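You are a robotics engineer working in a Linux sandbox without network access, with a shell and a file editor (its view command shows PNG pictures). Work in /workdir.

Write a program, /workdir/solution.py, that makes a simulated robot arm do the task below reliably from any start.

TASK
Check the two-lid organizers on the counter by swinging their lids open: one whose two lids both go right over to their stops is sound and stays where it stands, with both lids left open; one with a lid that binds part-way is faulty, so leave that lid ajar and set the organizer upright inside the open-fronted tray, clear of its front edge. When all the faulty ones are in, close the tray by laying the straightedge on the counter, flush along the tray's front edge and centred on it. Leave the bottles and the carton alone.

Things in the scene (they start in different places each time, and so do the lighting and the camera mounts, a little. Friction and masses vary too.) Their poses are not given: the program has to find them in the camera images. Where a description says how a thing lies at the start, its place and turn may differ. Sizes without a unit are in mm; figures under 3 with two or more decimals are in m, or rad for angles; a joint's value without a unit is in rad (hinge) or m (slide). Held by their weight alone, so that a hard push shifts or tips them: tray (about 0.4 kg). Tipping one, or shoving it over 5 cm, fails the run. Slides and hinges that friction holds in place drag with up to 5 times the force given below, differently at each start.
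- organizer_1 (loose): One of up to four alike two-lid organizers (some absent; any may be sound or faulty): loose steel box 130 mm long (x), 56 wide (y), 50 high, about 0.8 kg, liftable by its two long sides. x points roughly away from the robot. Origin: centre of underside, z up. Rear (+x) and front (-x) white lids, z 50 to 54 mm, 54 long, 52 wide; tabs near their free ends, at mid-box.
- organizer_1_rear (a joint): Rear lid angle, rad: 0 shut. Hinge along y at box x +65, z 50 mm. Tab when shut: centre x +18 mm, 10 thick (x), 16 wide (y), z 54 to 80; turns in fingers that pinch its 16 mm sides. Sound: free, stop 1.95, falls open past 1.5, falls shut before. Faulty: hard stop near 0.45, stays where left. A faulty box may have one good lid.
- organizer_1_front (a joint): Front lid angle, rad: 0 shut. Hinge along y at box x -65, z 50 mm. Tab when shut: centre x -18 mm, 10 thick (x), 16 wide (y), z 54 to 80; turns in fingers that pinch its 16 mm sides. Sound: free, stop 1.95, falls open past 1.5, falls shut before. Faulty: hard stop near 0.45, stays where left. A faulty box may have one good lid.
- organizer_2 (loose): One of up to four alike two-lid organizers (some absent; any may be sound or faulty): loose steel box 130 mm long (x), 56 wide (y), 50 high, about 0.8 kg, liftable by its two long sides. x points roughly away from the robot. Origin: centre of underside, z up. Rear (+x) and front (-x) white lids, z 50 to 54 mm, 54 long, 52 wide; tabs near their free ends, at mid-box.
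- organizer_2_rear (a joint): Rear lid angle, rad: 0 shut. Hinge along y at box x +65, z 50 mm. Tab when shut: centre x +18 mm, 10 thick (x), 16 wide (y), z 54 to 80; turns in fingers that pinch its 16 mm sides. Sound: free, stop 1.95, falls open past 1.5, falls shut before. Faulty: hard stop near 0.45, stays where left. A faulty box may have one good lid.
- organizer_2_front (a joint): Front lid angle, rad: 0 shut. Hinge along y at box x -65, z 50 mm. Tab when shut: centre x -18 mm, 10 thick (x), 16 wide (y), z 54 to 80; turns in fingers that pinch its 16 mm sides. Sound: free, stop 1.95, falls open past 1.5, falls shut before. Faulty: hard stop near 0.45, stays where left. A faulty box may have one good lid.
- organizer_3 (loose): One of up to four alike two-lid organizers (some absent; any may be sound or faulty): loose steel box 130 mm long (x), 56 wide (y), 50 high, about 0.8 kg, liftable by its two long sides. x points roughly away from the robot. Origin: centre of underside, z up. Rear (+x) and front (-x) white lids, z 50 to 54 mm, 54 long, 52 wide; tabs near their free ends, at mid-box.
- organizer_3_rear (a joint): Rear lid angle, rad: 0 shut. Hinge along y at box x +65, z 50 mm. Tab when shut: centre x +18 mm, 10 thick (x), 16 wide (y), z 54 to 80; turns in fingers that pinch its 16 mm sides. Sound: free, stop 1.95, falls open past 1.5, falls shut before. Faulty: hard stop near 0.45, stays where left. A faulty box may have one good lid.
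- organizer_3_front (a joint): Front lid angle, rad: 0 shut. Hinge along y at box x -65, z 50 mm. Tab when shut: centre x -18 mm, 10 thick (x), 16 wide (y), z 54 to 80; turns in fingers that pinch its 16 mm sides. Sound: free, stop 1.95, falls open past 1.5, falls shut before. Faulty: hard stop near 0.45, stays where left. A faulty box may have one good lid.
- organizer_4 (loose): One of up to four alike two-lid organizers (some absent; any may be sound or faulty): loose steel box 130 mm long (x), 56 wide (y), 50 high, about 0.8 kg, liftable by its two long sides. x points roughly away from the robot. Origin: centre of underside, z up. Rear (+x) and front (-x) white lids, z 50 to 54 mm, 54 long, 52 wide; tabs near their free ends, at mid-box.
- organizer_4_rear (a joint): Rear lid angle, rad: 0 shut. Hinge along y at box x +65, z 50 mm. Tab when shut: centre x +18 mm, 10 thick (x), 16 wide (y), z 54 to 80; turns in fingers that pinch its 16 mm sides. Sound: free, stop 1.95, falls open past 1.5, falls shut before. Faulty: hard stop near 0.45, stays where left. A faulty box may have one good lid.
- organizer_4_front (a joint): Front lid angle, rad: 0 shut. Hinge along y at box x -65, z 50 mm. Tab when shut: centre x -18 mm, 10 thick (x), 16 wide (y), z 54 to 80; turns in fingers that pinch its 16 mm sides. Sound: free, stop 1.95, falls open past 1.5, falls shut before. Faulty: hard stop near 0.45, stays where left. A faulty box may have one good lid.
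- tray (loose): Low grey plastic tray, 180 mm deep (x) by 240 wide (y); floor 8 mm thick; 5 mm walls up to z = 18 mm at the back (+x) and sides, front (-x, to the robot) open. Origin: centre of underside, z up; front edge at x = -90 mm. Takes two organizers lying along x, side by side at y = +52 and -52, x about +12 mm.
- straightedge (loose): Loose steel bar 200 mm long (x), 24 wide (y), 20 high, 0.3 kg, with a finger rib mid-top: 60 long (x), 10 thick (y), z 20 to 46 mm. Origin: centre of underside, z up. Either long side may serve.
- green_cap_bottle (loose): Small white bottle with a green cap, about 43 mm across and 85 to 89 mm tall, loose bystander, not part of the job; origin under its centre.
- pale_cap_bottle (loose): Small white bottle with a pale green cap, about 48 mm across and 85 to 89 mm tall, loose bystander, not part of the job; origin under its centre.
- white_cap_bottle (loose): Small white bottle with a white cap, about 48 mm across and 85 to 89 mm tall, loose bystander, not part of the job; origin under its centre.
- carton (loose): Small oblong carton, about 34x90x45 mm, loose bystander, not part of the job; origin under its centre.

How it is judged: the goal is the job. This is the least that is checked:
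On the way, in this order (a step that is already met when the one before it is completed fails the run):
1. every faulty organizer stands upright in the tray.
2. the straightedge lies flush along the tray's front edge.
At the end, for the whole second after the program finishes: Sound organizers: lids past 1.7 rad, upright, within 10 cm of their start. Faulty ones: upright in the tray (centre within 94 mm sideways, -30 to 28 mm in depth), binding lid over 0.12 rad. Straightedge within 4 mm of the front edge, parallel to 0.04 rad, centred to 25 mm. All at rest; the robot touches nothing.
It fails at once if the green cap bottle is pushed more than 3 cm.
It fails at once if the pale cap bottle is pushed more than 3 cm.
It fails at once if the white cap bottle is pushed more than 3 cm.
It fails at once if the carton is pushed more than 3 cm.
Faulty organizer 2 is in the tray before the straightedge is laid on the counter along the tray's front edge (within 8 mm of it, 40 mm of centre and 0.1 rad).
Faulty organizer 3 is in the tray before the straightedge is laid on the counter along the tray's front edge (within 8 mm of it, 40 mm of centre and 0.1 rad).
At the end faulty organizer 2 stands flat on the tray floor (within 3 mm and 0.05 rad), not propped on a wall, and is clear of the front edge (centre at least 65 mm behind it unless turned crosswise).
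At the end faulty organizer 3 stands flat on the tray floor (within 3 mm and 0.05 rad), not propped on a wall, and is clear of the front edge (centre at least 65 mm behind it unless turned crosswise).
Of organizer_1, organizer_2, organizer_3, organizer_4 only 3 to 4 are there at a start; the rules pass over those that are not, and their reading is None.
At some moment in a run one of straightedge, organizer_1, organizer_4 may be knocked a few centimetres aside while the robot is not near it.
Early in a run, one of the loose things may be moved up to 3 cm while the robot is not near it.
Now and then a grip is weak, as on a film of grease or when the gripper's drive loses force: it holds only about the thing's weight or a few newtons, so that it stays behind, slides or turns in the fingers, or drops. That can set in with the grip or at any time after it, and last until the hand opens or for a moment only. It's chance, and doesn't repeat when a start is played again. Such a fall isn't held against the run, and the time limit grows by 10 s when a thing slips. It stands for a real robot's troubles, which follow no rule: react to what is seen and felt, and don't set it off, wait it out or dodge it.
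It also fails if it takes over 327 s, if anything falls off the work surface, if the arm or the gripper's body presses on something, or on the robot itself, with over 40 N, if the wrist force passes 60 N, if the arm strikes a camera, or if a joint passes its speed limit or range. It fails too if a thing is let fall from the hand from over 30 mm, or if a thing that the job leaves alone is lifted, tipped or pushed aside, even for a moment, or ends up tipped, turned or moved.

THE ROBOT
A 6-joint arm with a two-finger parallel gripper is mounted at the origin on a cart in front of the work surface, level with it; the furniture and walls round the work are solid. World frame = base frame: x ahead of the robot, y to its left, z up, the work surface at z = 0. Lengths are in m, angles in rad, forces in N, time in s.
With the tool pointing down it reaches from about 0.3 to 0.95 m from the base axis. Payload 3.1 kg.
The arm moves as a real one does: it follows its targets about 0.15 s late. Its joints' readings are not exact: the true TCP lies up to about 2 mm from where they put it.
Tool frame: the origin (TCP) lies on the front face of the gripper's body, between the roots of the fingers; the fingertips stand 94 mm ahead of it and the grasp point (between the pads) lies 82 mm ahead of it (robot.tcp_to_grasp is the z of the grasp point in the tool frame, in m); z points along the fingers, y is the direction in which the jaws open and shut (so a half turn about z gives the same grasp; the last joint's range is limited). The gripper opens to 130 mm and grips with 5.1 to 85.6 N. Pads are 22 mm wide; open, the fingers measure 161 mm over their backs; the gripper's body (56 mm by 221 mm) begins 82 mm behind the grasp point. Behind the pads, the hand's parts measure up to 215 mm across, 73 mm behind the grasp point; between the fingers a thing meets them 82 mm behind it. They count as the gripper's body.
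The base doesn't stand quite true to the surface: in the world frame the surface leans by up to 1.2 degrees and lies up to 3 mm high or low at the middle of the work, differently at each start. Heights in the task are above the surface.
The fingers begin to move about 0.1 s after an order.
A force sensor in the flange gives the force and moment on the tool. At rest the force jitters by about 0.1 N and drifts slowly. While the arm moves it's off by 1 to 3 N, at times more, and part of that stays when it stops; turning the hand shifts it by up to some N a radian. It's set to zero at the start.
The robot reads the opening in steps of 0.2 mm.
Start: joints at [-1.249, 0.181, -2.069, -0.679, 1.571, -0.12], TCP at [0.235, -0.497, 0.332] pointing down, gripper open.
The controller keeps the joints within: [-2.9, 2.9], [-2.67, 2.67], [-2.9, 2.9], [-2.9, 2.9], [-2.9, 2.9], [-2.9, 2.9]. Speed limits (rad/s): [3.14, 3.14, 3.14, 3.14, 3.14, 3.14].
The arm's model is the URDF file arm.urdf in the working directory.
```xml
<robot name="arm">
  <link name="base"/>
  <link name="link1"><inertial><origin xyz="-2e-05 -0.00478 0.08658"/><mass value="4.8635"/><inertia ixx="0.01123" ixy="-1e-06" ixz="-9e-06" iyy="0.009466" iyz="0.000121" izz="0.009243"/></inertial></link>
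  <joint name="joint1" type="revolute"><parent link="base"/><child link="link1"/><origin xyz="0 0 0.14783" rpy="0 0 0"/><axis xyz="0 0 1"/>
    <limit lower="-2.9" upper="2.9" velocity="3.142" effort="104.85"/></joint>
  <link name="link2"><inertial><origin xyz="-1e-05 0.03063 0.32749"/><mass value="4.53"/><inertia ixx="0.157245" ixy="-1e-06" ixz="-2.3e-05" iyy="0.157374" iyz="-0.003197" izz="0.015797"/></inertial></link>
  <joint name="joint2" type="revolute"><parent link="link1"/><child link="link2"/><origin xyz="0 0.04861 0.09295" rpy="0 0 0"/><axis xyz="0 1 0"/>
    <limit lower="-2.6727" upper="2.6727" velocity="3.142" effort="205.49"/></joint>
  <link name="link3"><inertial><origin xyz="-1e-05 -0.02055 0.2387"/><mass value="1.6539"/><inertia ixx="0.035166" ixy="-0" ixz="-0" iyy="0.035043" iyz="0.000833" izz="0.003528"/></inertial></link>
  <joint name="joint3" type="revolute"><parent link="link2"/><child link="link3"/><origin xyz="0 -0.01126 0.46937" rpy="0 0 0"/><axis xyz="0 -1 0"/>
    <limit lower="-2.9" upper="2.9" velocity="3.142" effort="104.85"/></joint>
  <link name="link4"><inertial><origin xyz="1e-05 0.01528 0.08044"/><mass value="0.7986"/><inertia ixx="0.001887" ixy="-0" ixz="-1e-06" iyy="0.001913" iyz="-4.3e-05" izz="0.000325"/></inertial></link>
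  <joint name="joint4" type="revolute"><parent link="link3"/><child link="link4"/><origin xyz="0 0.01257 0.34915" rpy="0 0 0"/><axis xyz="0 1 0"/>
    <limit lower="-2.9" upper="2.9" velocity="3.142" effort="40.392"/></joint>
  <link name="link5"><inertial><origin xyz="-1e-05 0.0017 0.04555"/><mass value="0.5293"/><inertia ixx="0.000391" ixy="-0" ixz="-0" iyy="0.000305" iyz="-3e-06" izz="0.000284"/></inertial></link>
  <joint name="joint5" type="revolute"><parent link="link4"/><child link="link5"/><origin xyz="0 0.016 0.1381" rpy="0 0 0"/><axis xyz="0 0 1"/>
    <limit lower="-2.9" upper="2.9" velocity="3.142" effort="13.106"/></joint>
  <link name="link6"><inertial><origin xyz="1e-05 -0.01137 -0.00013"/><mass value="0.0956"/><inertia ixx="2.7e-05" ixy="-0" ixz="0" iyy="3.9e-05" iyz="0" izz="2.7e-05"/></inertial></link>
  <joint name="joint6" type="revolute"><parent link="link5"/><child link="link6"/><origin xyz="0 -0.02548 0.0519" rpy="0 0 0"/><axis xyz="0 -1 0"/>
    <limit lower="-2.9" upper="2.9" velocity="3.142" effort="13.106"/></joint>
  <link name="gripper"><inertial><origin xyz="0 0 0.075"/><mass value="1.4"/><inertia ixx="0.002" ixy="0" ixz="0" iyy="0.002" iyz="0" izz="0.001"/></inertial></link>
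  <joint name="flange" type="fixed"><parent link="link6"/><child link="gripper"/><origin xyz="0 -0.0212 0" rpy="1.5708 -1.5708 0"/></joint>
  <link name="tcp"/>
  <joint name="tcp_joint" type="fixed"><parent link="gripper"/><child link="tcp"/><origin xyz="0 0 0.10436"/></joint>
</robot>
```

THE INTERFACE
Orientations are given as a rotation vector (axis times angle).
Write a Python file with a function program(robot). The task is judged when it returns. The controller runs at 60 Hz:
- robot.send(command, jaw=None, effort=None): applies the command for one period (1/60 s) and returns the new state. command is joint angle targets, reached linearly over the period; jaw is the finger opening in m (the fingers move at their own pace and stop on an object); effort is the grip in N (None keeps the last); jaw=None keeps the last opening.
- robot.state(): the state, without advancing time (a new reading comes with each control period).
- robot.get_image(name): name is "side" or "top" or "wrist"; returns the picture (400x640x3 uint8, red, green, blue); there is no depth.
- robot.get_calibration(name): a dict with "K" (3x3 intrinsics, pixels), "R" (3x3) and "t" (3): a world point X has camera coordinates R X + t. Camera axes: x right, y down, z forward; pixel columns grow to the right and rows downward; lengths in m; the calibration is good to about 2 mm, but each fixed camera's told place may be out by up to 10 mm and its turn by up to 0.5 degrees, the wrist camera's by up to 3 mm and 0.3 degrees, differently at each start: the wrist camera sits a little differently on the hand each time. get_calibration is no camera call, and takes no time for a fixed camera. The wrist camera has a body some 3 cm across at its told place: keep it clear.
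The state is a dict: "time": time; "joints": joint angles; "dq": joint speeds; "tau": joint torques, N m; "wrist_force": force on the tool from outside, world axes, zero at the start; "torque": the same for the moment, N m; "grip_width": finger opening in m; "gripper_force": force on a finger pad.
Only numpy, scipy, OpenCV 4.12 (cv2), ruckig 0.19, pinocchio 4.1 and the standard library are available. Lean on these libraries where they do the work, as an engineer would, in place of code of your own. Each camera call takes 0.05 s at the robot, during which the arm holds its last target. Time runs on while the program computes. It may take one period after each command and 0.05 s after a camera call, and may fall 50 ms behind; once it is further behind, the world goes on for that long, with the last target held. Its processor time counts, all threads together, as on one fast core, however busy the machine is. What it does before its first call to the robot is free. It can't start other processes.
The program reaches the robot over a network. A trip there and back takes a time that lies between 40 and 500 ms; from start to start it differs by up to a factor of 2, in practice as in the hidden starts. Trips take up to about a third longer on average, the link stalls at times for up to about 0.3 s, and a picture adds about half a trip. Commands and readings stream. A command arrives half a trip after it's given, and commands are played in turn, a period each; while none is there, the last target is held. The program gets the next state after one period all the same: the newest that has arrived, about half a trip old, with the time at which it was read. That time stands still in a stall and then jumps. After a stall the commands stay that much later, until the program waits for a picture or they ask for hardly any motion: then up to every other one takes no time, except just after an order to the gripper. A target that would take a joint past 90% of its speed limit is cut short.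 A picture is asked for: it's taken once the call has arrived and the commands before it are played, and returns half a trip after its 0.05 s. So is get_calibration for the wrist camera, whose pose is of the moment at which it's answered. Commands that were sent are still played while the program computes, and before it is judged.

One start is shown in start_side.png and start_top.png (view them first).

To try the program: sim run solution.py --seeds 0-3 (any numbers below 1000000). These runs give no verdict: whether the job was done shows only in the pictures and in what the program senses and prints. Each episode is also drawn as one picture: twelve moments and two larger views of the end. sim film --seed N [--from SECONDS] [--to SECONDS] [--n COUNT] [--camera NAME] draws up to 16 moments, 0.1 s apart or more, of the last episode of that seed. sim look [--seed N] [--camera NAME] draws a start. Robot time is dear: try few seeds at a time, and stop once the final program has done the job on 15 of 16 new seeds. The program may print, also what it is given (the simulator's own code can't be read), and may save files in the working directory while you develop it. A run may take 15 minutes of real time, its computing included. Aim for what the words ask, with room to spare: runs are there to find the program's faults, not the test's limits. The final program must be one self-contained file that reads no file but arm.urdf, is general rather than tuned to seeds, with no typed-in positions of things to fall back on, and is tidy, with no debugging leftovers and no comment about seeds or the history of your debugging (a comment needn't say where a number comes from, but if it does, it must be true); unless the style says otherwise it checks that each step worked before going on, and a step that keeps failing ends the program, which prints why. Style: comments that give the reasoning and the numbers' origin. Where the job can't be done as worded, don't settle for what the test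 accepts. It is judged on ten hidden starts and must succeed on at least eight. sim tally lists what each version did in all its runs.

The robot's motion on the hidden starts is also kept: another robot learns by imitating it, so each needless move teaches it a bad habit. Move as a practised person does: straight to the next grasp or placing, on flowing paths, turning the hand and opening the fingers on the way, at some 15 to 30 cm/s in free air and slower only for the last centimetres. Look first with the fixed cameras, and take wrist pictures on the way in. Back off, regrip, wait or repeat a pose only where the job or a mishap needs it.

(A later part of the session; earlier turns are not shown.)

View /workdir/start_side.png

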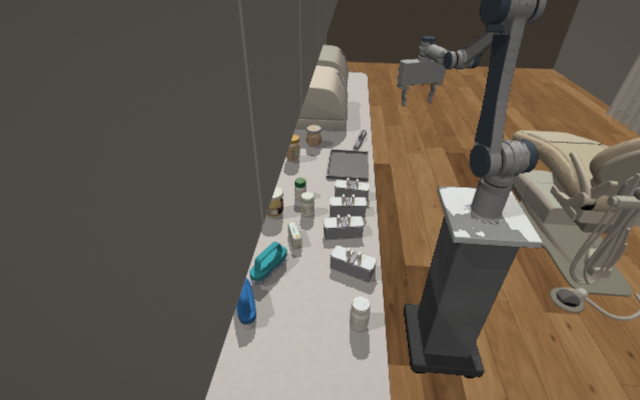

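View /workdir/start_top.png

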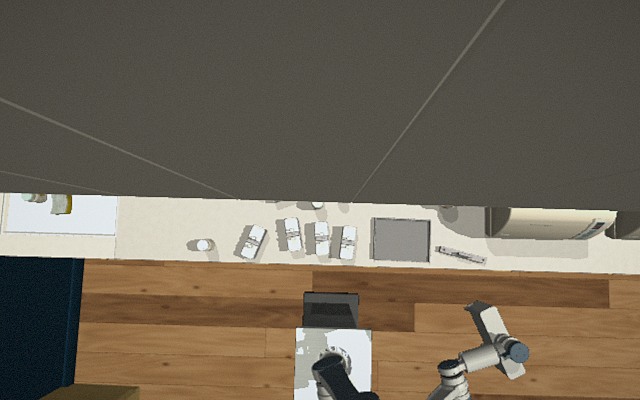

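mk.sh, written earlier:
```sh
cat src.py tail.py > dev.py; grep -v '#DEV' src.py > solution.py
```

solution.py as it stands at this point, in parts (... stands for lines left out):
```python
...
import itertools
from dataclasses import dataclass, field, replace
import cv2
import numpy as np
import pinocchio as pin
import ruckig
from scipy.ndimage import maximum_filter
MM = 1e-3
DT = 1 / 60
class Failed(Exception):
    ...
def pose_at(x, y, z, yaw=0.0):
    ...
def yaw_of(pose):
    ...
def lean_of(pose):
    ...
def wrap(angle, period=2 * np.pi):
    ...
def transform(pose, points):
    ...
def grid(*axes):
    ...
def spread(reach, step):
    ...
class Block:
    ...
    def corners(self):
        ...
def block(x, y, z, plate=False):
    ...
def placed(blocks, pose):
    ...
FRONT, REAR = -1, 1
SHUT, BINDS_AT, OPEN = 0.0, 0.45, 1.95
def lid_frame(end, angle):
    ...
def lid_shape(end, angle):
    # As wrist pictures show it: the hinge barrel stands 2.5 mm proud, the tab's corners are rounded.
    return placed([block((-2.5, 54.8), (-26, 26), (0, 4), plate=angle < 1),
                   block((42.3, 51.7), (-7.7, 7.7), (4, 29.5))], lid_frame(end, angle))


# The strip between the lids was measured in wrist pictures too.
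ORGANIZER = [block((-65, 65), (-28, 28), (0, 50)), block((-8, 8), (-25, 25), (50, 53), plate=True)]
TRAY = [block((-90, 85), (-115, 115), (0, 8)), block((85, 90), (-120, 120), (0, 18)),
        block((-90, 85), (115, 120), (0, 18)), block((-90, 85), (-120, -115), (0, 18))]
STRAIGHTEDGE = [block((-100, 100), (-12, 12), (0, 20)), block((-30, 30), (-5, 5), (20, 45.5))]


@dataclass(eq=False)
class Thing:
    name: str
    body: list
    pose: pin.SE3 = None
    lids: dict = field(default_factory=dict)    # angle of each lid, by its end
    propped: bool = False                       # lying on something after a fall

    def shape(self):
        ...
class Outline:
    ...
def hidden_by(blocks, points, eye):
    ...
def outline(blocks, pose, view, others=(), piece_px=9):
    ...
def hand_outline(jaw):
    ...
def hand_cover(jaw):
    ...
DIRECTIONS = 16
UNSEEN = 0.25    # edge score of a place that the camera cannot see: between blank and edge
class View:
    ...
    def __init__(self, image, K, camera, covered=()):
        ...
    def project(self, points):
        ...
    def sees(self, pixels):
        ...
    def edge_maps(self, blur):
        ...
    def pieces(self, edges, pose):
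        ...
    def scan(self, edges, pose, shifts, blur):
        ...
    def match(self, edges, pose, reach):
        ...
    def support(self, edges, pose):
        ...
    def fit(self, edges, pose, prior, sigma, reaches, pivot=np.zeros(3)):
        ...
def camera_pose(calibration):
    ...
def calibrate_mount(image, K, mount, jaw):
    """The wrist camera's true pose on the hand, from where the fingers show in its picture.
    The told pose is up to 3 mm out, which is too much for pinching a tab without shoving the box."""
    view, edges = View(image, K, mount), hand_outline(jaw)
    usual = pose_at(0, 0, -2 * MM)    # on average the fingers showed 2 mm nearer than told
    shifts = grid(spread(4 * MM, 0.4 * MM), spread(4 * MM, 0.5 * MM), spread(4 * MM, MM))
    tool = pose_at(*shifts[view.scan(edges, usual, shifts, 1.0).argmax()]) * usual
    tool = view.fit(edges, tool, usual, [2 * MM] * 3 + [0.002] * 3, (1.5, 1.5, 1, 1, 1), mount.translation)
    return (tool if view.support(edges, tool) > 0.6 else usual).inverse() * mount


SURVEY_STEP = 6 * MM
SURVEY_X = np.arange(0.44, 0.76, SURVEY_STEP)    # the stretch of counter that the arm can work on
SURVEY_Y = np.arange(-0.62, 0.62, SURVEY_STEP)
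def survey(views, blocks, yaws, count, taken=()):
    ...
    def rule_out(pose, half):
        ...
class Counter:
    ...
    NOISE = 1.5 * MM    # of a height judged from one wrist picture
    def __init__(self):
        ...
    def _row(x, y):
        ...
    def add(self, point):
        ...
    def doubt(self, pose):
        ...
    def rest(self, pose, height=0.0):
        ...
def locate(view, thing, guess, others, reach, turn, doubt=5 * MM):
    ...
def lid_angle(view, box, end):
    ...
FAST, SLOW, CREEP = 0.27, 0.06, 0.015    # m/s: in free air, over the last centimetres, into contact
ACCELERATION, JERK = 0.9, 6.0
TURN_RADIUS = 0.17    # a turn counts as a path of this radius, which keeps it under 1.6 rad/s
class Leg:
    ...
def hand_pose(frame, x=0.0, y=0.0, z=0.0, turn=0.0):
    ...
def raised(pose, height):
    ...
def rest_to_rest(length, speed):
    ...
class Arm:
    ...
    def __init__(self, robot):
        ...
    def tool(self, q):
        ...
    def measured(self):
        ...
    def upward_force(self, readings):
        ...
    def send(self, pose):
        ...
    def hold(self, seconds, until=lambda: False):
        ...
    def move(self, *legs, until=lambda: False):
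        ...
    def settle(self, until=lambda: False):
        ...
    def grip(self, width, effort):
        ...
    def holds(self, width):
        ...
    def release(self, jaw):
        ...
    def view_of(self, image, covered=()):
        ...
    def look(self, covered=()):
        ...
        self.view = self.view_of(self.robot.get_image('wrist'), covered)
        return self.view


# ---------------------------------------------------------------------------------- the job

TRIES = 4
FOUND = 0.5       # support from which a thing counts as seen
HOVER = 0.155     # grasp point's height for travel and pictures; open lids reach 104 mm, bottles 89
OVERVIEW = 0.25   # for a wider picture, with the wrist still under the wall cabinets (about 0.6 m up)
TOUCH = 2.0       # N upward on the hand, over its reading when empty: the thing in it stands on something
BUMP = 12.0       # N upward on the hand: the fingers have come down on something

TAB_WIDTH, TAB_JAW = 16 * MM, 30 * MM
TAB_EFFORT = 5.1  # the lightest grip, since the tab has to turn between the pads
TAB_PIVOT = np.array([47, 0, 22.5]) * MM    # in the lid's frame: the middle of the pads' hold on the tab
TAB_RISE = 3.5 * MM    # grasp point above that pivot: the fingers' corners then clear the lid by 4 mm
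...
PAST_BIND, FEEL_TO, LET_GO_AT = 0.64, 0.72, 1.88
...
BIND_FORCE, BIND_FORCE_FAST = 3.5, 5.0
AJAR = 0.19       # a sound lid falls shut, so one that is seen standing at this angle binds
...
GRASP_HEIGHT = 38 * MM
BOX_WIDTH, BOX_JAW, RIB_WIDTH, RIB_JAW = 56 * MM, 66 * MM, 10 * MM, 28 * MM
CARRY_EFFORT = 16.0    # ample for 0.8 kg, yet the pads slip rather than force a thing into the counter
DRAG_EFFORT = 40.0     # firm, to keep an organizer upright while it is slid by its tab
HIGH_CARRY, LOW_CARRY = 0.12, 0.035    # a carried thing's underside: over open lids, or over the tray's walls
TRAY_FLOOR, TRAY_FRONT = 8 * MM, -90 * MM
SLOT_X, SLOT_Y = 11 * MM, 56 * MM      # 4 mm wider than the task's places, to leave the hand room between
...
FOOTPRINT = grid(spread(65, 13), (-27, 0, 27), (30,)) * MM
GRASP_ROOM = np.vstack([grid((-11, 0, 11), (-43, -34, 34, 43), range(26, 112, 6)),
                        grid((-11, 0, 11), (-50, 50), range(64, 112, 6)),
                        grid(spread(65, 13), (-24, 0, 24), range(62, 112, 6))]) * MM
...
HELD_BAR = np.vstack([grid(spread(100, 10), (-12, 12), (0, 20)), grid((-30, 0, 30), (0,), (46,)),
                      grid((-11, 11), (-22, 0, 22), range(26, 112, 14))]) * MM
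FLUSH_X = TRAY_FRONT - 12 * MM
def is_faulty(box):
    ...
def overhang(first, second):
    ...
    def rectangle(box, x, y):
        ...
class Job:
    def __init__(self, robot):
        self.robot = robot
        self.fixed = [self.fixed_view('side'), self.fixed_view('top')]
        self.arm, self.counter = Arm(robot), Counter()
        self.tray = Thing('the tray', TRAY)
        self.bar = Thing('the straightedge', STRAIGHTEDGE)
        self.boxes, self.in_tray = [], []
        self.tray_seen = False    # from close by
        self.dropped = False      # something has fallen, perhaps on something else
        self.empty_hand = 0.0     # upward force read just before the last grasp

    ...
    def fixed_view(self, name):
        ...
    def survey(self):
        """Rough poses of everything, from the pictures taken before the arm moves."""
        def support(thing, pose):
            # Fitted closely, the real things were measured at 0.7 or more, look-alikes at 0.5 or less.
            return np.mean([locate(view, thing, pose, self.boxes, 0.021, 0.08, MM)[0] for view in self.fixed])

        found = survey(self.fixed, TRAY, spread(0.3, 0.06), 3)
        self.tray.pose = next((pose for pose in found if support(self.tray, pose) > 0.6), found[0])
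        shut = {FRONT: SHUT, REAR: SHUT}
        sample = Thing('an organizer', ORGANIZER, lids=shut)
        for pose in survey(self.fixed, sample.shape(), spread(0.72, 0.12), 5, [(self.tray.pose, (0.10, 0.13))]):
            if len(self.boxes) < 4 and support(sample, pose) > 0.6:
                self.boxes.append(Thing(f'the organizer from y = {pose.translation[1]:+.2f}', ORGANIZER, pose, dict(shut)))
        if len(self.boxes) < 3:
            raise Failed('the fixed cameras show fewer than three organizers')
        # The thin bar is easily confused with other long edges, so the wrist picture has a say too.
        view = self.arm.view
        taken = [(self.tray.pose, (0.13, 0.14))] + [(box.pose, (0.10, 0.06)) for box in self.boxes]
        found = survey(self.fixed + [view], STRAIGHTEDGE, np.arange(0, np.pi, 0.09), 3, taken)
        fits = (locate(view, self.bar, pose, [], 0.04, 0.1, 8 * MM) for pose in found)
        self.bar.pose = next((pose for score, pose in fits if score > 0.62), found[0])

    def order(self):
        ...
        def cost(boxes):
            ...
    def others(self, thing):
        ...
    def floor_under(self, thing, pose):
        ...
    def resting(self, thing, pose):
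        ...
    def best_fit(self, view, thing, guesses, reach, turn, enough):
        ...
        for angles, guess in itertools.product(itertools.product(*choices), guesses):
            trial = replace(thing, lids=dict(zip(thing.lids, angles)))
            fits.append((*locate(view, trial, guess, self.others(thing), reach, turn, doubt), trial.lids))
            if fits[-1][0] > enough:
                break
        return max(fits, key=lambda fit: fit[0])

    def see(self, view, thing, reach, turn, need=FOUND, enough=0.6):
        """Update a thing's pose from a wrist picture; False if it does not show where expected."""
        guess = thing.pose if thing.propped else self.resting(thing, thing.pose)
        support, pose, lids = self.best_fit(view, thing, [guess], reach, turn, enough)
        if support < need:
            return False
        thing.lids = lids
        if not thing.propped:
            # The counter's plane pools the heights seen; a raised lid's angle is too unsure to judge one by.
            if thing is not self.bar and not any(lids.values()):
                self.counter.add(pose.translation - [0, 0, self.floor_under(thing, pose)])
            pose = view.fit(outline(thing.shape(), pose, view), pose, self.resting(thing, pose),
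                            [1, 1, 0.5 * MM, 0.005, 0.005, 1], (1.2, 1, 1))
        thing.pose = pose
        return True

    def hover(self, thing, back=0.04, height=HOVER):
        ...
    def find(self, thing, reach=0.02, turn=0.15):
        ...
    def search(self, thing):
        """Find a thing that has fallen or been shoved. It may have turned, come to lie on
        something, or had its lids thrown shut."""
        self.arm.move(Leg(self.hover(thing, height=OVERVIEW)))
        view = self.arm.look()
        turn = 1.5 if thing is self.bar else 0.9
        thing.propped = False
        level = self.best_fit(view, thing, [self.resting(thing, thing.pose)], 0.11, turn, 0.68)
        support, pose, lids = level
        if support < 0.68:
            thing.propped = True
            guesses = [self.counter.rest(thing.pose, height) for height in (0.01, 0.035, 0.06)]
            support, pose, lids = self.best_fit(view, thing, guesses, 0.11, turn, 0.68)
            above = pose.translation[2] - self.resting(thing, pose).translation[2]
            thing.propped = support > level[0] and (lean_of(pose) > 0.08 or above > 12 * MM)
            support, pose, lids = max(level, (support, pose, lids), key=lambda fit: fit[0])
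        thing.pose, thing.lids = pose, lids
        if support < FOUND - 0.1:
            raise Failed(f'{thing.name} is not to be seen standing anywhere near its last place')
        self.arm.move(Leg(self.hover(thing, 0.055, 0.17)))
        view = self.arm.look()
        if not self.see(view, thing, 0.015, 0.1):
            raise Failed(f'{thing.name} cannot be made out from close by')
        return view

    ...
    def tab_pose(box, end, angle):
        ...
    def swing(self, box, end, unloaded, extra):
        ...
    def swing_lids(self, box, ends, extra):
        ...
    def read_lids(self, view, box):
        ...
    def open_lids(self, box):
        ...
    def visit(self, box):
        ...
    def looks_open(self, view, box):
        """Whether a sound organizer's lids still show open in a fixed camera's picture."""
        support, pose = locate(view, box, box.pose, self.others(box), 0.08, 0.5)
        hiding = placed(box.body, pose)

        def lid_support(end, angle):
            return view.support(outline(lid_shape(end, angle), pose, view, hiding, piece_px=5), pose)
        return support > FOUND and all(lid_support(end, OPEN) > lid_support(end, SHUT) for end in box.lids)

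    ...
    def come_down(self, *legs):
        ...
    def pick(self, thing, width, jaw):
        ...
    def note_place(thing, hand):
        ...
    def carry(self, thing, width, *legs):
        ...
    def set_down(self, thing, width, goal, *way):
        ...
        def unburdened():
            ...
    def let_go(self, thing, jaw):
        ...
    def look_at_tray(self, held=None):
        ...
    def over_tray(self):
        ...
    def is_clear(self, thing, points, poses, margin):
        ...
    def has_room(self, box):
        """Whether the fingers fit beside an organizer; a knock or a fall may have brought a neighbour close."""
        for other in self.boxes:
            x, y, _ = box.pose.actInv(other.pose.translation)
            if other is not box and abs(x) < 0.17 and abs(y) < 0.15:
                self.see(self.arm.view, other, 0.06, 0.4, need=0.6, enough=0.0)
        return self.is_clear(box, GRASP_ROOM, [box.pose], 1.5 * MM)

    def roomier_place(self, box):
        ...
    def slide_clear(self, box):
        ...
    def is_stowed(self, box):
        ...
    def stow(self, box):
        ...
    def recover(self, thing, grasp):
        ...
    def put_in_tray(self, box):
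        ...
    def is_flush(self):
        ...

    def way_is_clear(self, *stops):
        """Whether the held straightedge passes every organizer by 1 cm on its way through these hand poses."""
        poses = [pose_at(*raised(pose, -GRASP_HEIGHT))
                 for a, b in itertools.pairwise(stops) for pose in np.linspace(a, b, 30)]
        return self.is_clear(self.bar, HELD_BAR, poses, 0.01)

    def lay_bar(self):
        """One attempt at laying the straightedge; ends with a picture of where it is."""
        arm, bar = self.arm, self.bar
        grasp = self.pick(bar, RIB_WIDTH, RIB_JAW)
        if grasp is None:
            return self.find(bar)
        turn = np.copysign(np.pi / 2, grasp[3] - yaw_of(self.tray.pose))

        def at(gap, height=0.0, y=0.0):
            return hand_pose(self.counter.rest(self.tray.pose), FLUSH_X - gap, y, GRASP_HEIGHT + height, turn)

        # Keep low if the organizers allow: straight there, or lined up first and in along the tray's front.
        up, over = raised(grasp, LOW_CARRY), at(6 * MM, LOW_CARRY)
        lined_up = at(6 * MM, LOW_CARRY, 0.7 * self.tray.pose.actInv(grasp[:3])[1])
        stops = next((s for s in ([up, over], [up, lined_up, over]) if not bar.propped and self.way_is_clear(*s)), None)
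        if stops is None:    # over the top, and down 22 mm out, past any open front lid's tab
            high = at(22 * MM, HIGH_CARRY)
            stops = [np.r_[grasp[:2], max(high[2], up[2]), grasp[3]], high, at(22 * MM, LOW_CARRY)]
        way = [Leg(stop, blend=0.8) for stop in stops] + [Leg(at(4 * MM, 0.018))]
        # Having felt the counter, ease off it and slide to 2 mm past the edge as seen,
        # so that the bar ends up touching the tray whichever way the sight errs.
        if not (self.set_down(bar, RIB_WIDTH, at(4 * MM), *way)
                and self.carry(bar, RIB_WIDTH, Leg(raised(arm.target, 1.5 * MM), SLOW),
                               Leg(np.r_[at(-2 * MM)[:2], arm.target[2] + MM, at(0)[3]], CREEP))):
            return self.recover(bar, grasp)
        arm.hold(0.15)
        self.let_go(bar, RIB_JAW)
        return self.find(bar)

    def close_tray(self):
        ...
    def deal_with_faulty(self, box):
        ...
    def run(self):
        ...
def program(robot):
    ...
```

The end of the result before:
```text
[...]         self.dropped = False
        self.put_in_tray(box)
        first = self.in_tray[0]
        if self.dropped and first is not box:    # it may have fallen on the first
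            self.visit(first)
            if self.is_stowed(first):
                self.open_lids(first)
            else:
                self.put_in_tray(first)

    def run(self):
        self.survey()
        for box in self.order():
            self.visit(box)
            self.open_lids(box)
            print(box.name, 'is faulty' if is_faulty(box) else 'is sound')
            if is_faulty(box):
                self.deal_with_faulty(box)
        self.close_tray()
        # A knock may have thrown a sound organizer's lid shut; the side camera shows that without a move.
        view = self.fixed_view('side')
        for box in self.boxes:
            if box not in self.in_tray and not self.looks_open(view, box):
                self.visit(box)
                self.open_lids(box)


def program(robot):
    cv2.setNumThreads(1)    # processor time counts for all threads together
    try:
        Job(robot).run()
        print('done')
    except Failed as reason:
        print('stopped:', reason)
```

```bash
cd /workdir && sed -n 805,860p src.py; cat tail.py; cat ed.py; cat mk.sh; sim tally | tail -30
```

```text

    def swing_lids(self, box, ends, extra):
        """Swing these lids in turn, and end where the camera sees the whole organizer."""
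        arm, lift = self.arm, []
        arm.jaw = TAB_JAW
        for end in ends:
            tab = self.tab_pose(box, end, box.lids[end])
            TRACE.append([])  #DEV
            if self.come_down(*lift, Leg(raised(tab, 0.05 if lift else 0.02), blend=0.6), Leg(tab, 0.1)):
                unloaded = arm.upward_force(12)
                if arm.grip(TAB_WIDTH, TAB_EFFORT):
                    box.lids[end] = self.swing(box, end, unloaded, extra)
                    print('  swing', end, box.lids[end], 'pulls', [round(float(np.mean([t[3] for t in TRACE[-1] if a < t[2] <= b and t[1] > t[2] - .03] or [0])), 1) for a, b in ((.1, .3), (.3, .45), (.45, .55), (.55, .7), (.7, 1.2))], 'max', round(max([t[3] for t in TRACE[-1] if .45 < t[2] < 1.2] or [0]), 1))  #DEV
                arm.release(TAB_JAW)
            # Up and a little outward, as an open lid leans towards the fingers.
            x = box.pose.actInv(arm.target[:3])[0]
            lift = [Leg(hand_pose(box.pose, x + end * 5 * MM, 0, 0.135))]
            if box.lids[end] != OPEN:
                break
        arm.move(*lift, Leg(self.hover(box, 0.055, 0.17)))

    def read_lids(self, view, box):
        expected, box.lids = box.lids, {end: lid_angle(view, box, end) for end in box.lids}
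        print('  lids', box.lids)  #DEV
        if any(abs(box.lids[end] - expected[end]) > 0.2 for end in expected):
            self.see(view, box, 0.01, 0.05)

    def open_lids(self, box):
        """Swing the lids until both are seen at their stops, or one is seen standing ajar.
        The rear one comes first, which leaves the hand where the camera sees the result."""
        for attempt in range(TRIES + 1):
            shut = [end for end in (REAR, FRONT) if box.lids[end] < AJAR]
            if not shut or is_faulty(box):
                return
            if attempt < TRIES:
                # A lid that seemed to bind but fell shut was only stiff to turn: pull harder next time.
                self.swing_lids(box, shut, 0.5 * attempt)
                self.read_lids(self.find(box, 0.03), box)
        raise Failed(f'a lid of {box.name} stays neither open nor ajar')

    def visit(self, box):
        """Go to an organizer and find it; it may have been knocked a few centimetres since last seen."""
        self.arm.jaw = TAB_JAW
        self.arm.move(Leg(self.hover(box)))
        view = self.find(box, 0.07, 0.5)
        if any(box.lids.values()):
            self.read_lids(view, box)

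    def looks_open(self, view, box):
        """Whether a sound organizer's lids still show open in a fixed camera's picture."""
        support, pose = locate(view, box, box.pose, self.others(box), 0.08, 0.5)
        hiding = placed(box.body, pose)

        def lid_support(end, angle):
            return view.support(outline(lid_shape(end, angle), pose, view, hiding, piece_px=5), pose)
        print('  final', round(support, 2), np.round((pose.translation - box.pose.translation) * 1000), [[round(float(lid_support(e, a)), 2) for a in (OPEN, SHUT)] for e in box.lids])  #DEV

INJ=[]
LOG=[];TRACE=[]
_program=program
def program(robot):
    import pickle,glob,traceback
    np.set_printoptions(suppress=True,linewidth=200)
    class W:
        tcp_to_grasp=robot.tcp_to_grasp
        def __init__(s): s.L=[];s.I=[];s.C={}
        def state(s): return robot.state()
        def send(s,q,jaw=None,effort=None):
            if INJ and jaw is not None and effort and effort>10 and abs(jaw-INJ[0][0])<1e-6:
                s.k=getattr(s,'k',0)+1
                if s.k>INJ[0][1]*60: jaw+=0.016
                if s.k>INJ[0][1]*60+9: INJ.pop(0); s.k=0
            r=robot.send(q,jaw=jaw,effort=effort); s.L.append((np.array(q),jaw,effort,r)); return r
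        def get_image(s,n):
            im=robot.get_image(n); s.I.append((n,im,robot.state())); return im
        def get_calibration(s,n):
            s.C[n]=robot.get_calibration(n); return s.C[n]
    w=W()
    try: _program(w)
    except Exception: traceback.print_exc(file=__import__('sys').stdout)
    w.get_image('side'); w.get_image('top')
    ser=lambda bs:[(b.pose.homogeneous,b.half,b.plate) for b in bs]
    V=[(v.image.astype(np.uint8),v.K,v.camera.homogeneous,v.valid,ser(bs),p.homogeneous,n) for v,bs,p,n in LOG]
    n='d/r%03d.pkl'%len(glob.glob('d/r*.pkl')); pickle.dump(dict(L=w.L,I=w.I,C=w.C,V=V,T=TRACE),open(n,'wb')); print(n)
s=open('src.py').read()
def rep(a,b,n=1):
    global s
    assert s.count(a)>=1,a
    s=s.replace(a,b)
def between(a,b,new):
    global s
    i=s.index(a);j=s.index(b,i); s=s[:i]+new+s[j:]
def save(): open('src.py','w').write(s)
cat src.py tail.py > dev.py; grep -v '#DEV' src.py > solution.py
version 1, p0.py: 1 runs, on seeds 0; peak wrist force 0 N, highest fall 0 mm, largest shift of a thing to be left alone 0 mm
version 2, p1.py: 8 runs, on seeds 0-7; peak wrist force 4 N, highest fall 0 mm, largest shift of a thing to be left alone 0 mm
version 3, dev.py: 1 runs, on seeds 0; peak wrist force 9 N, highest fall 0 mm, largest shift of a thing to be left alone 0 mm
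version 4, dev.py: 1 runs, on seeds 0; peak wrist force 7 N, highest fall 0 mm, largest shift of a thing to be left alone 0 mm
version 5, dev.py: 1 runs, on seeds 0; peak wrist force 26 N, highest fall 1 mm, largest shift of a thing to be left alone 0 mm
version 6, dev.py: 4 runs, on seeds 1-4; peak wrist force 45 N, highest fall 1 mm, largest shift of a thing to be left alone 0 mm
version 7, dev.py: 6 runs, on seeds 5-10; peak wrist force 64 N, highest fall 1 mm, largest shift of a thing to be left alone 0 mm
version 8, dev.py: 2 runs, on seeds 5,8; peak wrist force 32 N, highest fall 0 mm, largest shift of a thing to be left alone 0 mm
version 9, inj.py: 3 runs, on seeds 11-13; peak wrist force 11 N, highest fall 91 mm, largest shift of a thing to be left alone 142 mm
version 10, inj.py: 3 runs, on seeds 13-15; peak wrist force 23 N, highest fall 92 mm, largest shift of a thing to be left alone 0 mm
The program as it stands hasn't run.
```

```bash
cd /workdir && ls; ls d; cat a9.py; cat show.py
```

```text
a0.py
a1.py
a2.py
a3.py
a4.py
a5.py
a6.py
a7.py
a8.py
a9.py
arm.urdf
d
dev.py
dv.py
ed.py
inj.py
lg.py
m.png
m2.png
mk.sh
o.txt
p0.py
p1.py
pics
pl.py
show.py
solution.py
src.py
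st.py
start_side.png
start_top.png
tail.py
tr.py
vis.py
p0.pkl
r000.pkl
r001.pkl
r002.pkl
r003.pkl
r004.pkl
r005.pkl
r006.pkl
r007.pkl
r008.pkl
r009.pkl
r010.pkl
r011.pkl
r012.pkl
r013.pkl
r014.pkl
r015.pkl
r016.pkl
r017.pkl
r018.pkl
r019.pkl
s00.pkl
s01.pkl
s02.pkl
s03.pkl
s04.pkl
s05.pkl
s06.pkl
s07.pkl
import sys,pickle,glob,numpy as np,pinocchio as pin,types
txt=open('src.py').read()
for c in (0.025,0.015,0.01):
    m=types.ModuleType('m'); sys.modules['m']=m; exec(txt.replace('0.025 ** 2',f'{c} ** 2'),m.__dict__)
    S={}; rng=np.random.default_rng(0)
    for r in (4,5,6,7,9,10,11,13,18,19):
        R=pickle.load(open(f'd/r{r:03d}.pkl','rb'))
        for v in R['V'][:22]:
            if v[6]=='search':continue
            V=m.View(v[0],v[1],pin.SE3(v[2])); V.valid=v[3]; B=[m.Block(pin.SE3(a),b,k) for a,b,k in v[4]]; p=pin.SE3(v[5]); e=m.outline(B,p,V)
            if V.match(e,p,1)[3].mean()<.6: continue
            n=v[6][4:8]; S.setdefault(n,[]).append(V.support(e,p))
            f=[]
            for d in ((.03,0),(-.035,0),(0,.03),(0,-.05),(.06,0)):
                q=p*m.pose_at(*d,0); e=m.outline(B,q,V); f.append(V.support(e,V.fit(e,q,q,[1,1,.003,.008,.008,1],(2.5,2,1.4,1,1))))
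            S.setdefault(n+' false',[]).append(max(f))
    for k,a in S.items(): print(c,k,len(a),np.round(np.percentile(a,[0,3,10,50,90,100]),2))
import sys,pickle,numpy as np,cv2,pinocchio as pin
import src
from src import *
def load(r): return pickle.load(open(f'd/r{int(r):03d}.pkl','rb'))
def view(v):
    V=View(v[0],v[1],pin.SE3(v[2])); V.valid=v[3]; return V
def blocks(v): return [Block(pin.SE3(a),b,c) for a,b,c in v[4]]
def draw(V,items,f=2):
    im=cv2.resize(V.image[:,:,::-1].astype(np.uint8),None,fx=f,fy=f,interpolation=cv2.INTER_CUBIC)
    for e,p in items:
        a,b,_,s=V.pieces(e,p)
        for u,v,k in zip(a,b,s): cv2.line(im,tuple(((u+.5)*f*16-8).astype(int)),tuple(((v+.5)*f*16-8).astype(int)),(0,255,0) if k else (0,0,255),1,cv2.LINE_AA,4)
    return im
def tile(ims,n):
    ims=ims+[ims[0]*0]*(-len(ims)%n); return np.vstack([np.hstack(ims[i:i+n]) for i in range(0,len(ims),n)])
if __name__=='__main__':
    R=load(sys.argv[1]); idx=[int(a) for a in sys.argv[2:]] or range(len(R['V'])); ims=[]
    f=3 if len(idx)<=2 else 1.5 if len(idx)<=8 else 1
    for i in idx:
        v=R['V'][i]; V=view(v); p=pin.SE3(v[5]); im=draw(V,[(outline(blocks(v),p,V),p)],f)[:int(295*f)]; cv2.putText(im,f'{i} {v[6]}',(5,20),0,.6,(0,255,255)); ims.append(im)
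    cv2.imwrite('m.png',tile(ims,int(3/f)))
```

```bash
cd /workdir && cat > b1.py <<'E'
import sys,pickle,glob,numpy as np,pinocchio as pin,types,io,contextlib,re
txt=open('src.py').read()
for c in (0.025,0.015):
    m=types.ModuleType('m'); sys.modules['m']=m
    t=txt.replace('0.025 ** 2',f'{c} ** 2').replace("    return (tool if view.support(edges, tool)","    print('hand',round(view.support(edges,tool),2))\n    return (tool if view.support(edges, tool)")
    t=t.replace("fits = (locate(view, self.bar, pose, [], 0.04, 0.1, 8 * MM) for pose in found)","fits = [locate(view, self.bar, pose, [], 0.04, 0.1, 8 * MM) for pose in found]; print('barfits',[round(float(f[0]),2) for f in fits])")
    exec(t,m.__dict__)
    for r in (2,3,4,5,6,7,8,9,10,11,12,14,15,16,17,18,19):
        R=pickle.load(open(f'd/r{r:03d}.pkl','rb'))
        if r in(13,): continue
        class Rb:
            tcp_to_grasp=.082
            def state(s): return R['I'][2][2]
            def get_image(s,n): return next(i[1] for i in R['I'] if i[0]==n)
            def get_calibration(s,n): return R['C'][n]
        o=io.StringIO()
        with contextlib.redirect_stdout(o): m.Job(Rb()).survey()
        s=o.getvalue()
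        print(c,r,'hand',re.findall(r'hand (\S+)',s),'tray',re.findall(r'the tray (\S+)',s),'org',re.findall(r'organizer (\S+)',s),re.findall(r'barfits (.*)',s),re.findall(r'bar (\[.*?\])',s))
E
python3 b1.py
```

```text
0.025 2 hand ['0.92'] tray ['0.75'] org ['0.82', '0.82', '0.88', '0.75'] ['[0.81, 0.0, 0.0]'] ['[ 0.497 -0.513 -0.007  1.275]']
0.025 3 hand ['0.92'] tray ['0.84'] org ['0.78', '0.77', '0.78', '0.48', '0.42'] ['[0.89, 0.66, 0.0]'] ['[ 5.510e-01 -4.430e-01 -1.000e-03  3.008e+00]']
0.025 4 hand ['0.9'] tray ['0.73'] org ['0.8', '0.82', '0.79', '0.8'] ['[0.8, 0.0, 0.0]'] ['[ 0.486 -0.52  -0.015  2.124]']
0.025 5 hand ['0.87'] tray ['0.72'] org ['0.83', '0.77', '0.76', '0.74'] ['[0.84, 0.08, 0.46]'] ['[ 0.519 -0.454 -0.004  2.585]']
0.025 6 hand ['0.94'] tray ['0.79'] org ['0.87', '0.86', '0.82', '0.78'] ['[0.84, 0.03, 0.08]'] ['[ 0.478 -0.447 -0.013  1.954]']
0.025 7 hand ['0.92'] tray ['0.82'] org ['0.79', '0.84', '0.81', '0.33', '0.36'] ['[0.85, 0.0, 0.38]'] ['[ 4.750e-01 -4.970e-01 -1.000e-03  1.928e+00]']
0.025 8 hand ['0.95'] tray ['0.7'] org ['0.82', '0.79', '0.79', '0.72'] ['[0.81, 0.0, 0.0]'] ['[ 0.461 -0.472 -0.011  1.578]']
0.025 9 hand ['0.96'] tray ['0.76'] org ['0.83', '0.75', '0.82', '0.82'] ['[0.88, 0.0, 0.0]'] ['[ 0.507 -0.478 -0.01   0.689]']
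0.025 10 hand ['0.88'] tray ['0.84'] org ['0.82', '0.78', '0.74', '0.78'] ['[0.88, 0.0, 0.0]'] ['[ 0.542 -0.442 -0.004  0.101]']
0.025 11 hand ['0.93'] tray ['0.61'] org ['0.79', '0.79', '0.8', '0.83'] ['[0.89, 0.0, 0.0]'] ['[ 0.52  -0.416 -0.005  2.071]']
0.025 12 hand ['0.92'] tray ['0.72'] org ['0.85', '0.77', '0.79', '0.78'] ['[0.81, 0.0, 0.5]'] ['[ 0.511 -0.497 -0.004  2.307]']
0.025 14 hand ['0.9'] tray ['0.82'] org ['0.85', '0.84', '0.85', '0.81'] ['[0.84, 0.07, 0.43]'] ['[ 0.525 -0.479 -0.003 -0.028]']
0.025 15 hand ['0.94'] tray ['0.73'] org ['0.83', '0.85', '0.73', '0.39', '0.35'] ['[0.76, 0.0, 0.4]'] ['[ 0.544 -0.452 -0.002  1.064]']
0.025 16 hand ['0.87'] tray ['0.62'] org ['0.79', '0.77', '0.72', '0.74'] ['[0.72, 0.0, 0.08]'] ['[ 0.471 -0.476 -0.008  1.779]']
0.025 17 hand ['0.91'] tray ['0.84'] org ['0.81', '0.79', '0.8', '0.75'] ['[0.81, 0.0, 0.0]'] ['[ 0.546 -0.45  -0.01   3.08 ]']
0.025 18 hand ['0.92'] tray ['0.8'] org ['0.83', '0.83', '0.82', '0.79'] ['[0.87, 0.0, 0.0]'] ['[ 0.46  -0.486 -0.002  1.617]']
0.025 19 hand ['0.9'] tray ['0.82'] org ['0.85', '0.84', '0.85', '0.81'] ['[0.84, 0.07, 0.43]'] ['[ 0.525 -0.479 -0.003 -0.028]']
0.015 2 hand ['0.94'] tray ['0.77'] org ['0.84', '0.84', '0.9', '0.79'] ['[0.84, 0.0, 0.0]'] ['[ 0.497 -0.513 -0.008  1.274]']
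0.015 3 hand ['0.94'] tray ['0.84'] org ['0.81', '0.81', '0.82', '0.51', '0.49'] ['[0.91, 0.0, 0.71]'] ['[ 5.510e-01 -4.430e-01 -1.000e-03  3.008e+00]']
0.015 4 hand ['0.92'] tray ['0.75'] org ['0.84', '0.85', '0.82', '0.83'] ['[0.83, 0.0, 0.0]'] ['[ 0.486 -0.519 -0.015  2.124]']
0.015 5 hand ['0.9'] tray ['0.76'] org ['0.86', '0.8', '0.79', '0.76'] ['[0.86, 0.0, 0.52]'] ['[ 0.519 -0.453 -0.005  2.586]']
0.015 6 hand ['0.95'] tray ['0.81'] org ['0.88', '0.88', '0.84', '0.81'] ['[0.85, 0.03, 0.08]'] ['[ 0.478 -0.447 -0.013  1.954]']
0.015 7 hand ['0.95'] tray ['0.83'] org ['0.84', '0.86', '0.84', '0.39', '0.44'] ['[0.88, 0.0, 0.41]'] ['[ 4.750e-01 -4.970e-01 -1.000e-03  1.928e+00]']
0.015 8 hand ['0.96'] tray ['0.71'] org ['0.84', '0.8', '0.81', '0.76'] ['[0.84, 0.0, 0.0]'] ['[ 0.461 -0.472 -0.011  1.578]']
0.015 9 hand ['0.97'] tray ['0.76'] org ['0.84', '0.78', '0.84', '0.85'] ['[0.89, 0.0, 0.0]'] ['[ 0.507 -0.478 -0.01   0.689]']
0.015 10 hand ['0.9'] tray ['0.85'] org ['0.85', '0.82', '0.76', '0.81'] ['[0.91, 0.0, 0.0]'] ['[ 0.542 -0.442 -0.004  0.101]']
0.015 11 hand ['0.94'] tray ['0.66'] org ['0.82', '0.83', '0.83', '0.85'] ['[0.9, 0.0, 0.0]'] ['[ 0.52  -0.416 -0.005  2.071]']
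0.015 12 hand ['0.94'] tray ['0.75'] org ['0.86', '0.81', '0.82', '0.81'] ['[0.85, 0.0, 0.53]'] ['[ 0.511 -0.497 -0.004  2.307]']
0.015 14 hand ['0.92'] tray ['0.83'] org ['0.87', '0.86', '0.86', '0.83'] ['[0.88, 0.07, 0.44]'] ['[ 0.525 -0.479 -0.003 -0.028]']
0.015 15 hand ['0.95'] tray ['0.75'] org ['0.86', '0.88', '0.75', '0.43', '0.44'] ['[0.8, 0.0, 0.42]'] ['[ 5.440e-01 -4.520e-01 -1.000e-03  1.064e+00]']
0.015 16 hand ['0.9'] tray ['0.67'] org ['0.83', '0.81', '0.77', '0.77'] ['[0.76, 0.0, 0.11]'] ['[ 0.471 -0.476 -0.008  1.779]']
0.015 17 hand ['0.94'] tray ['0.85'] org ['0.83', '0.83', '0.81', '0.79'] ['[0.84, 0.0, 0.0]'] ['[ 0.545 -0.451 -0.007  3.079]']
0.015 18 hand ['0.93'] tray ['0.81'] org ['0.85', '0.85', '0.84', '0.81'] ['[0.89, 0.0, 0.0]'] ['[ 0.46  -0.486 -0.002  1.616]']
0.015 19 hand ['0.92'] tray ['0.83'] org ['0.87', '0.86', '0.86', '0.83'] ['[0.88, 0.07, 0.44]'] ['[ 0.525 -0.479 -0.003 -0.028]']
```

View /workdir/start_top.png

```bash
cd /workdir && cat > b2.py <<'E'
from show import *
np.set_printoptions(suppress=True,precision=3)
for r in (2,3,4,5,6,7,8,9,11,12,13,14,17,18,19):
    R=load(r); last={};first={}
    for v in R['V']:
        last[v[6]]=hand_pose(pin.SE3(v[5])); first.setdefault(v[6],last[v[6]])
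    print(r,'bar',first.get('the straightedge'),'tray',last.get('the tray'),[last[k][[0,1,3]] for k in last if 'org' in k])
E
python3 b2.py
```

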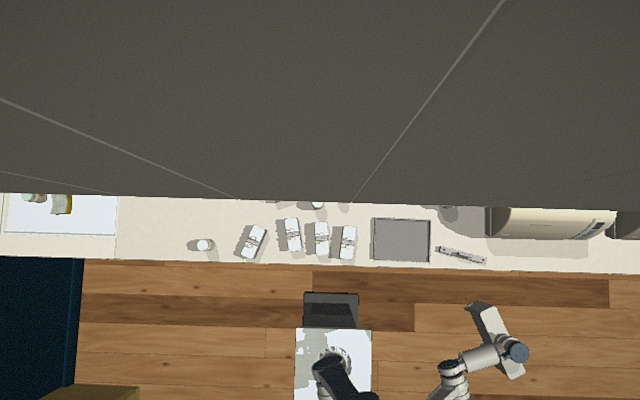

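```text
2 bar [ 0.449 -0.509 -0.009  1.273] tray [ 0.593 -0.192 -0.002 -0.097] [array([ 0.597, -0.247, -0.111]), array([ 0.52 ,  0.182, -0.011]), array([0.558, 0.297, 0.421]), array([ 0.598, -0.137, -0.084])]
3 bar [ 0.548 -0.446  0.004  3.014] tray [ 0.546 -0.248  0.004 -0.082] [array([ 0.562,  0.026, -0.362]), array([ 0.553, -0.304, -0.086]), array([ 0.56 , -0.192, -0.084])]
4 bar [ 0.486 -0.52  -0.011  2.126] tray [ 0.562 -0.219 -0.007 -0.084] [array([ 0.571, -0.276, -0.082]), array([ 0.578, -0.165, -0.081]), array([ 0.553,  0.354, -0.164]), array([ 0.491,  0.459, -0.037])]
5 bar [ 0.517 -0.457  0.     2.594] tray [ 0.606 -0.263 -0.001  0.089] [array([ 0.623, -0.316,  0.093]), array([ 0.613, -0.205,  0.09 ]), array([ 0.483,  0.255, -0.131]), array([0.525, 0.358, 0.52 ])]
6 bar [ 0.477 -0.448 -0.01   1.952] tray [ 0.583 -0.21  -0.006  0.015] [array([0.578, 0.041, 0.27 ]), array([ 0.597, -0.264,  0.023]), array([ 0.59 , -0.152,  0.016]), array([ 0.501,  0.412, -0.298])]
7 bar [ 0.485 -0.457 -0.003  1.957] tray [ 0.526 -0.178  0.002 -0.025] [array([ 0.537, -0.234, -0.026]), array([0.502, 0.158, 0.479]), array([0.553, 0.332, 0.102])]
8 bar [ 0.463 -0.474 -0.029  1.587] tray [ 0.624 -0.273 -0.007 -0.029] [array([ 0.567, -0.081, -0.132]), array([ 0.638, -0.327, -0.041]), array([ 0.502,  0.348, -0.006]), array([ 0.64 , -0.217, -0.043])]
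9 bar [ 0.509 -0.48  -0.011  0.691] tray [ 0.547 -0.22  -0.006 -0.054] [array([ 0.56 , -0.037, -0.07 ]), array([ 0.557, -0.275, -0.046]), array([ 0.56 , -0.164, -0.05 ]), array([ 0.561,  0.334, -0.407])]
11 bar [ 0.519 -0.419 -0.002  2.078] tray [ 0.644 -0.257 -0.003 -0.069] [array([ 0.553, -0.052, -0.321]), array([ 0.652, -0.312, -0.072]), array([0.516, 0.254, 0.246]), array([ 0.658, -0.201, -0.066])]
12 bar [ 0.514 -0.502  0.001  2.31 ] tray [ 0.61  -0.277 -0.002  0.055] [array([ 0.539, -0.091, -0.131]), array([ 0.555,  0.128, -0.255]), array([ 0.626, -0.333,  0.056]), array([ 0.619, -0.22 ,  0.062])]
13 bar [ 0.464 -0.471 -0.01   1.586] tray [ 0.626 -0.273 -0.007 -0.044] [array([ 0.566, -0.08 , -0.133]), array([ 0.637, -0.327, -0.042]), array([ 0.502,  0.345, -0.004]), array([ 0.641, -0.218, -0.04 ])]
14 bar None tray None [array([0.499, 0.135, 0.474]), array([0.579, 0.276, 0.222]), array([ 0.627,  0.049, -0.55 ])]
17 bar [ 0.549 -0.451 -0.007  3.08 ] tray [ 0.551 -0.278 -0.008 -0.09 ] [array([ 0.565, -0.227, -0.087]), array([ 0.502,  0.099, -0.023]), array([ 0.581,  0.166, -0.065]), array([ 0.557, -0.335, -0.091])]
18 bar [ 0.458 -0.487  0.001  1.614] tray [ 0.576 -0.256  0.     0.071] [array([ 0.584, -0.198,  0.073]), array([ 0.498,  0.116, -0.451]), array([ 0.592, -0.31 ,  0.066]), array([ 0.518,  0.416, -0.408])]
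19 bar [ 0.531 -0.436 -0.003 -0.029] tray [ 0.579 -0.221 -0.003 -0.051] [array([ 0.584, -0.165, -0.045]), array([0.579, 0.276, 0.249]), array([ 0.629,  0.052, -0.532]), array([ 0.587, -0.278, -0.046])]
```

```bash
cd /workdir && python3 - <<'E'
from ed import *
rep("0.025 ** 2","0.015 ** 2")
rep("real things were measured at 0.7 or more, look-alikes at 0.5 or less.","real things were measured at 0.66 or more, look-alikes at 0.51 or less.")
rep("""    propped: bool = False                       # lying on something after a fall
""","""    propped: bool = False                       # lying on something after a fall
    sure: float = 0.52                          # support from which it counts as seen
""")
rep("FOUND = 0.5       # support from which a thing counts as seen\n","")
rep("self.bar = Thing('the straightedge', STRAIGHTEDGE)","self.bar = Thing('the straightedge', STRAIGHTEDGE, sure=0.63)    # any long edge looks somewhat like it")
rep("if score > 0.62), found[0])","if score > self.bar.sure), found[0])")
rep("def see(self, view, thing, reach, turn, need=FOUND, enough=0.6):","def see(self, view, thing, reach, turn, need=0.0, enough=0.6):")
rep("if support < need:","if support < max(thing.sure, need):")
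rep("if support < FOUND - 0.1:","if support < thing.sure - 0.1:")
rep("return support > FOUND and all","return support > box.sure and all")
rep("need=0.6, enough=0.0","need=0.63, enough=0.0")
rep("0.11, turn, 0.68)","0.11, turn, 0.7)")
rep("if support < 0.68:","if support < 0.7:")
between("        turn = np.copysign(np.pi / 2, grasp[3]","        print('  carry'","""        turn, stops = self.bar_route(grasp)

        def at(gap, height=0.0):
            return self.before_tray(turn, gap, height)

""")
rep('''    def lay_bar(self):''','''    def before_tray(self, turn, gap, height, y=0.0):
        """The hand's pose for holding the straightedge `gap` before the tray's front edge, `height` up."""
        return hand_pose(self.counter.rest(self.tray.pose), FLUSH_X - gap, y, GRASP_HEIGHT + height, turn)

    def bar_route(self, grasp):
        """Which way to turn the straightedge, and the stops on its way. It is kept low if the organizers
        allow, since it lands upright from a low fall: straight there, or lined up first and in from the side."""
        _, y, _, yaw = hand_pose(self.counter.rest(self.tray.pose).actInv(pose_at(*grasp)))
        turns = sorted((turn for turn in (-np.pi / 2, np.pi / 2) if abs(turn - yaw) < 2.1),
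                       key=lambda turn: abs(turn - yaw))
        up = raised(grasp, LOW_CARRY)
        for shares, turn in itertools.product(([0], [0.7, 0], [1, 0], [1.15, 0]), turns):
            stops = [up] + [self.before_tray(turn, 6 * MM, LOW_CARRY, share * y) for share in shares]
            if not self.bar.propped and self.way_is_clear(*stops):
                return turn, stops
        # Over the top, and down 22 mm out, past any open front lid's tab.
        high, low = (self.before_tray(turns[0], 22 * MM, height) for height in (HIGH_CARRY, LOW_CARRY))
        return turns[0], [np.r_[grasp[:2], max(high[2], up[2]), grasp[3]], high, low]

    def lay_bar(self):''')
save()
E
sh mk.sh; cat > b3.py <<'E'
from show import *
import time,collections
rng=np.random.default_rng(0); C=collections.Counter()
for n in range(300):
    J=Job.__new__(Job); J.counter=Counter(); 
    J.tray=Thing('t',TRAY,pose_at(rng.uniform(.525,.645),rng.uniform(-.28,-.18),0,rng.uniform(-.1,.1)))
    J.bar=Thing('b',STRAIGHTEDGE,pose_at(rng.uniform(.46,.55),rng.uniform(-.52,-.42),0,rng.uniform(-1.57,1.57)))
    x,y,_=transform(J.tray.pose.inverse()*J.bar.pose,grid(spread(.1,.01),(-.012,.012),(0,))).T
    if ((abs(x)<.11)&(abs(y)<.14)).any(): continue
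    l=[{FRONT:SHUT,REAR:BINDS_AT},{FRONT:BINDS_AT,REAR:OPEN}]
    J.boxes=[Thing('o',ORGANIZER,J.tray.pose*pose_at(SLOT_X,s*SLOT_Y,.008),l[k]) for k,s in enumerate((-1,1))]
    g=hand_pose(J.bar.pose,z=GRASP_HEIGHT); t=time.time(); turn,st=J.bar_route(g); t=time.time()-t
    key=(len(st),st[0][2]>.1, round(float(J.tray.pose.actInv(st[1][:3])[1]/J.tray.pose.actInv(g[:3])[1]),2)); C[key]+=1
    if key[1]: print(np.round(g,2),np.round(hand_pose(J.tray.pose),2),round(t,2))
print(C)
E
python3 b3.py
```

```text
Counter({(2, np.False_, 0.0): 138, (3, np.False_, 0.7): 92, (3, np.False_, 1.0): 11})
```

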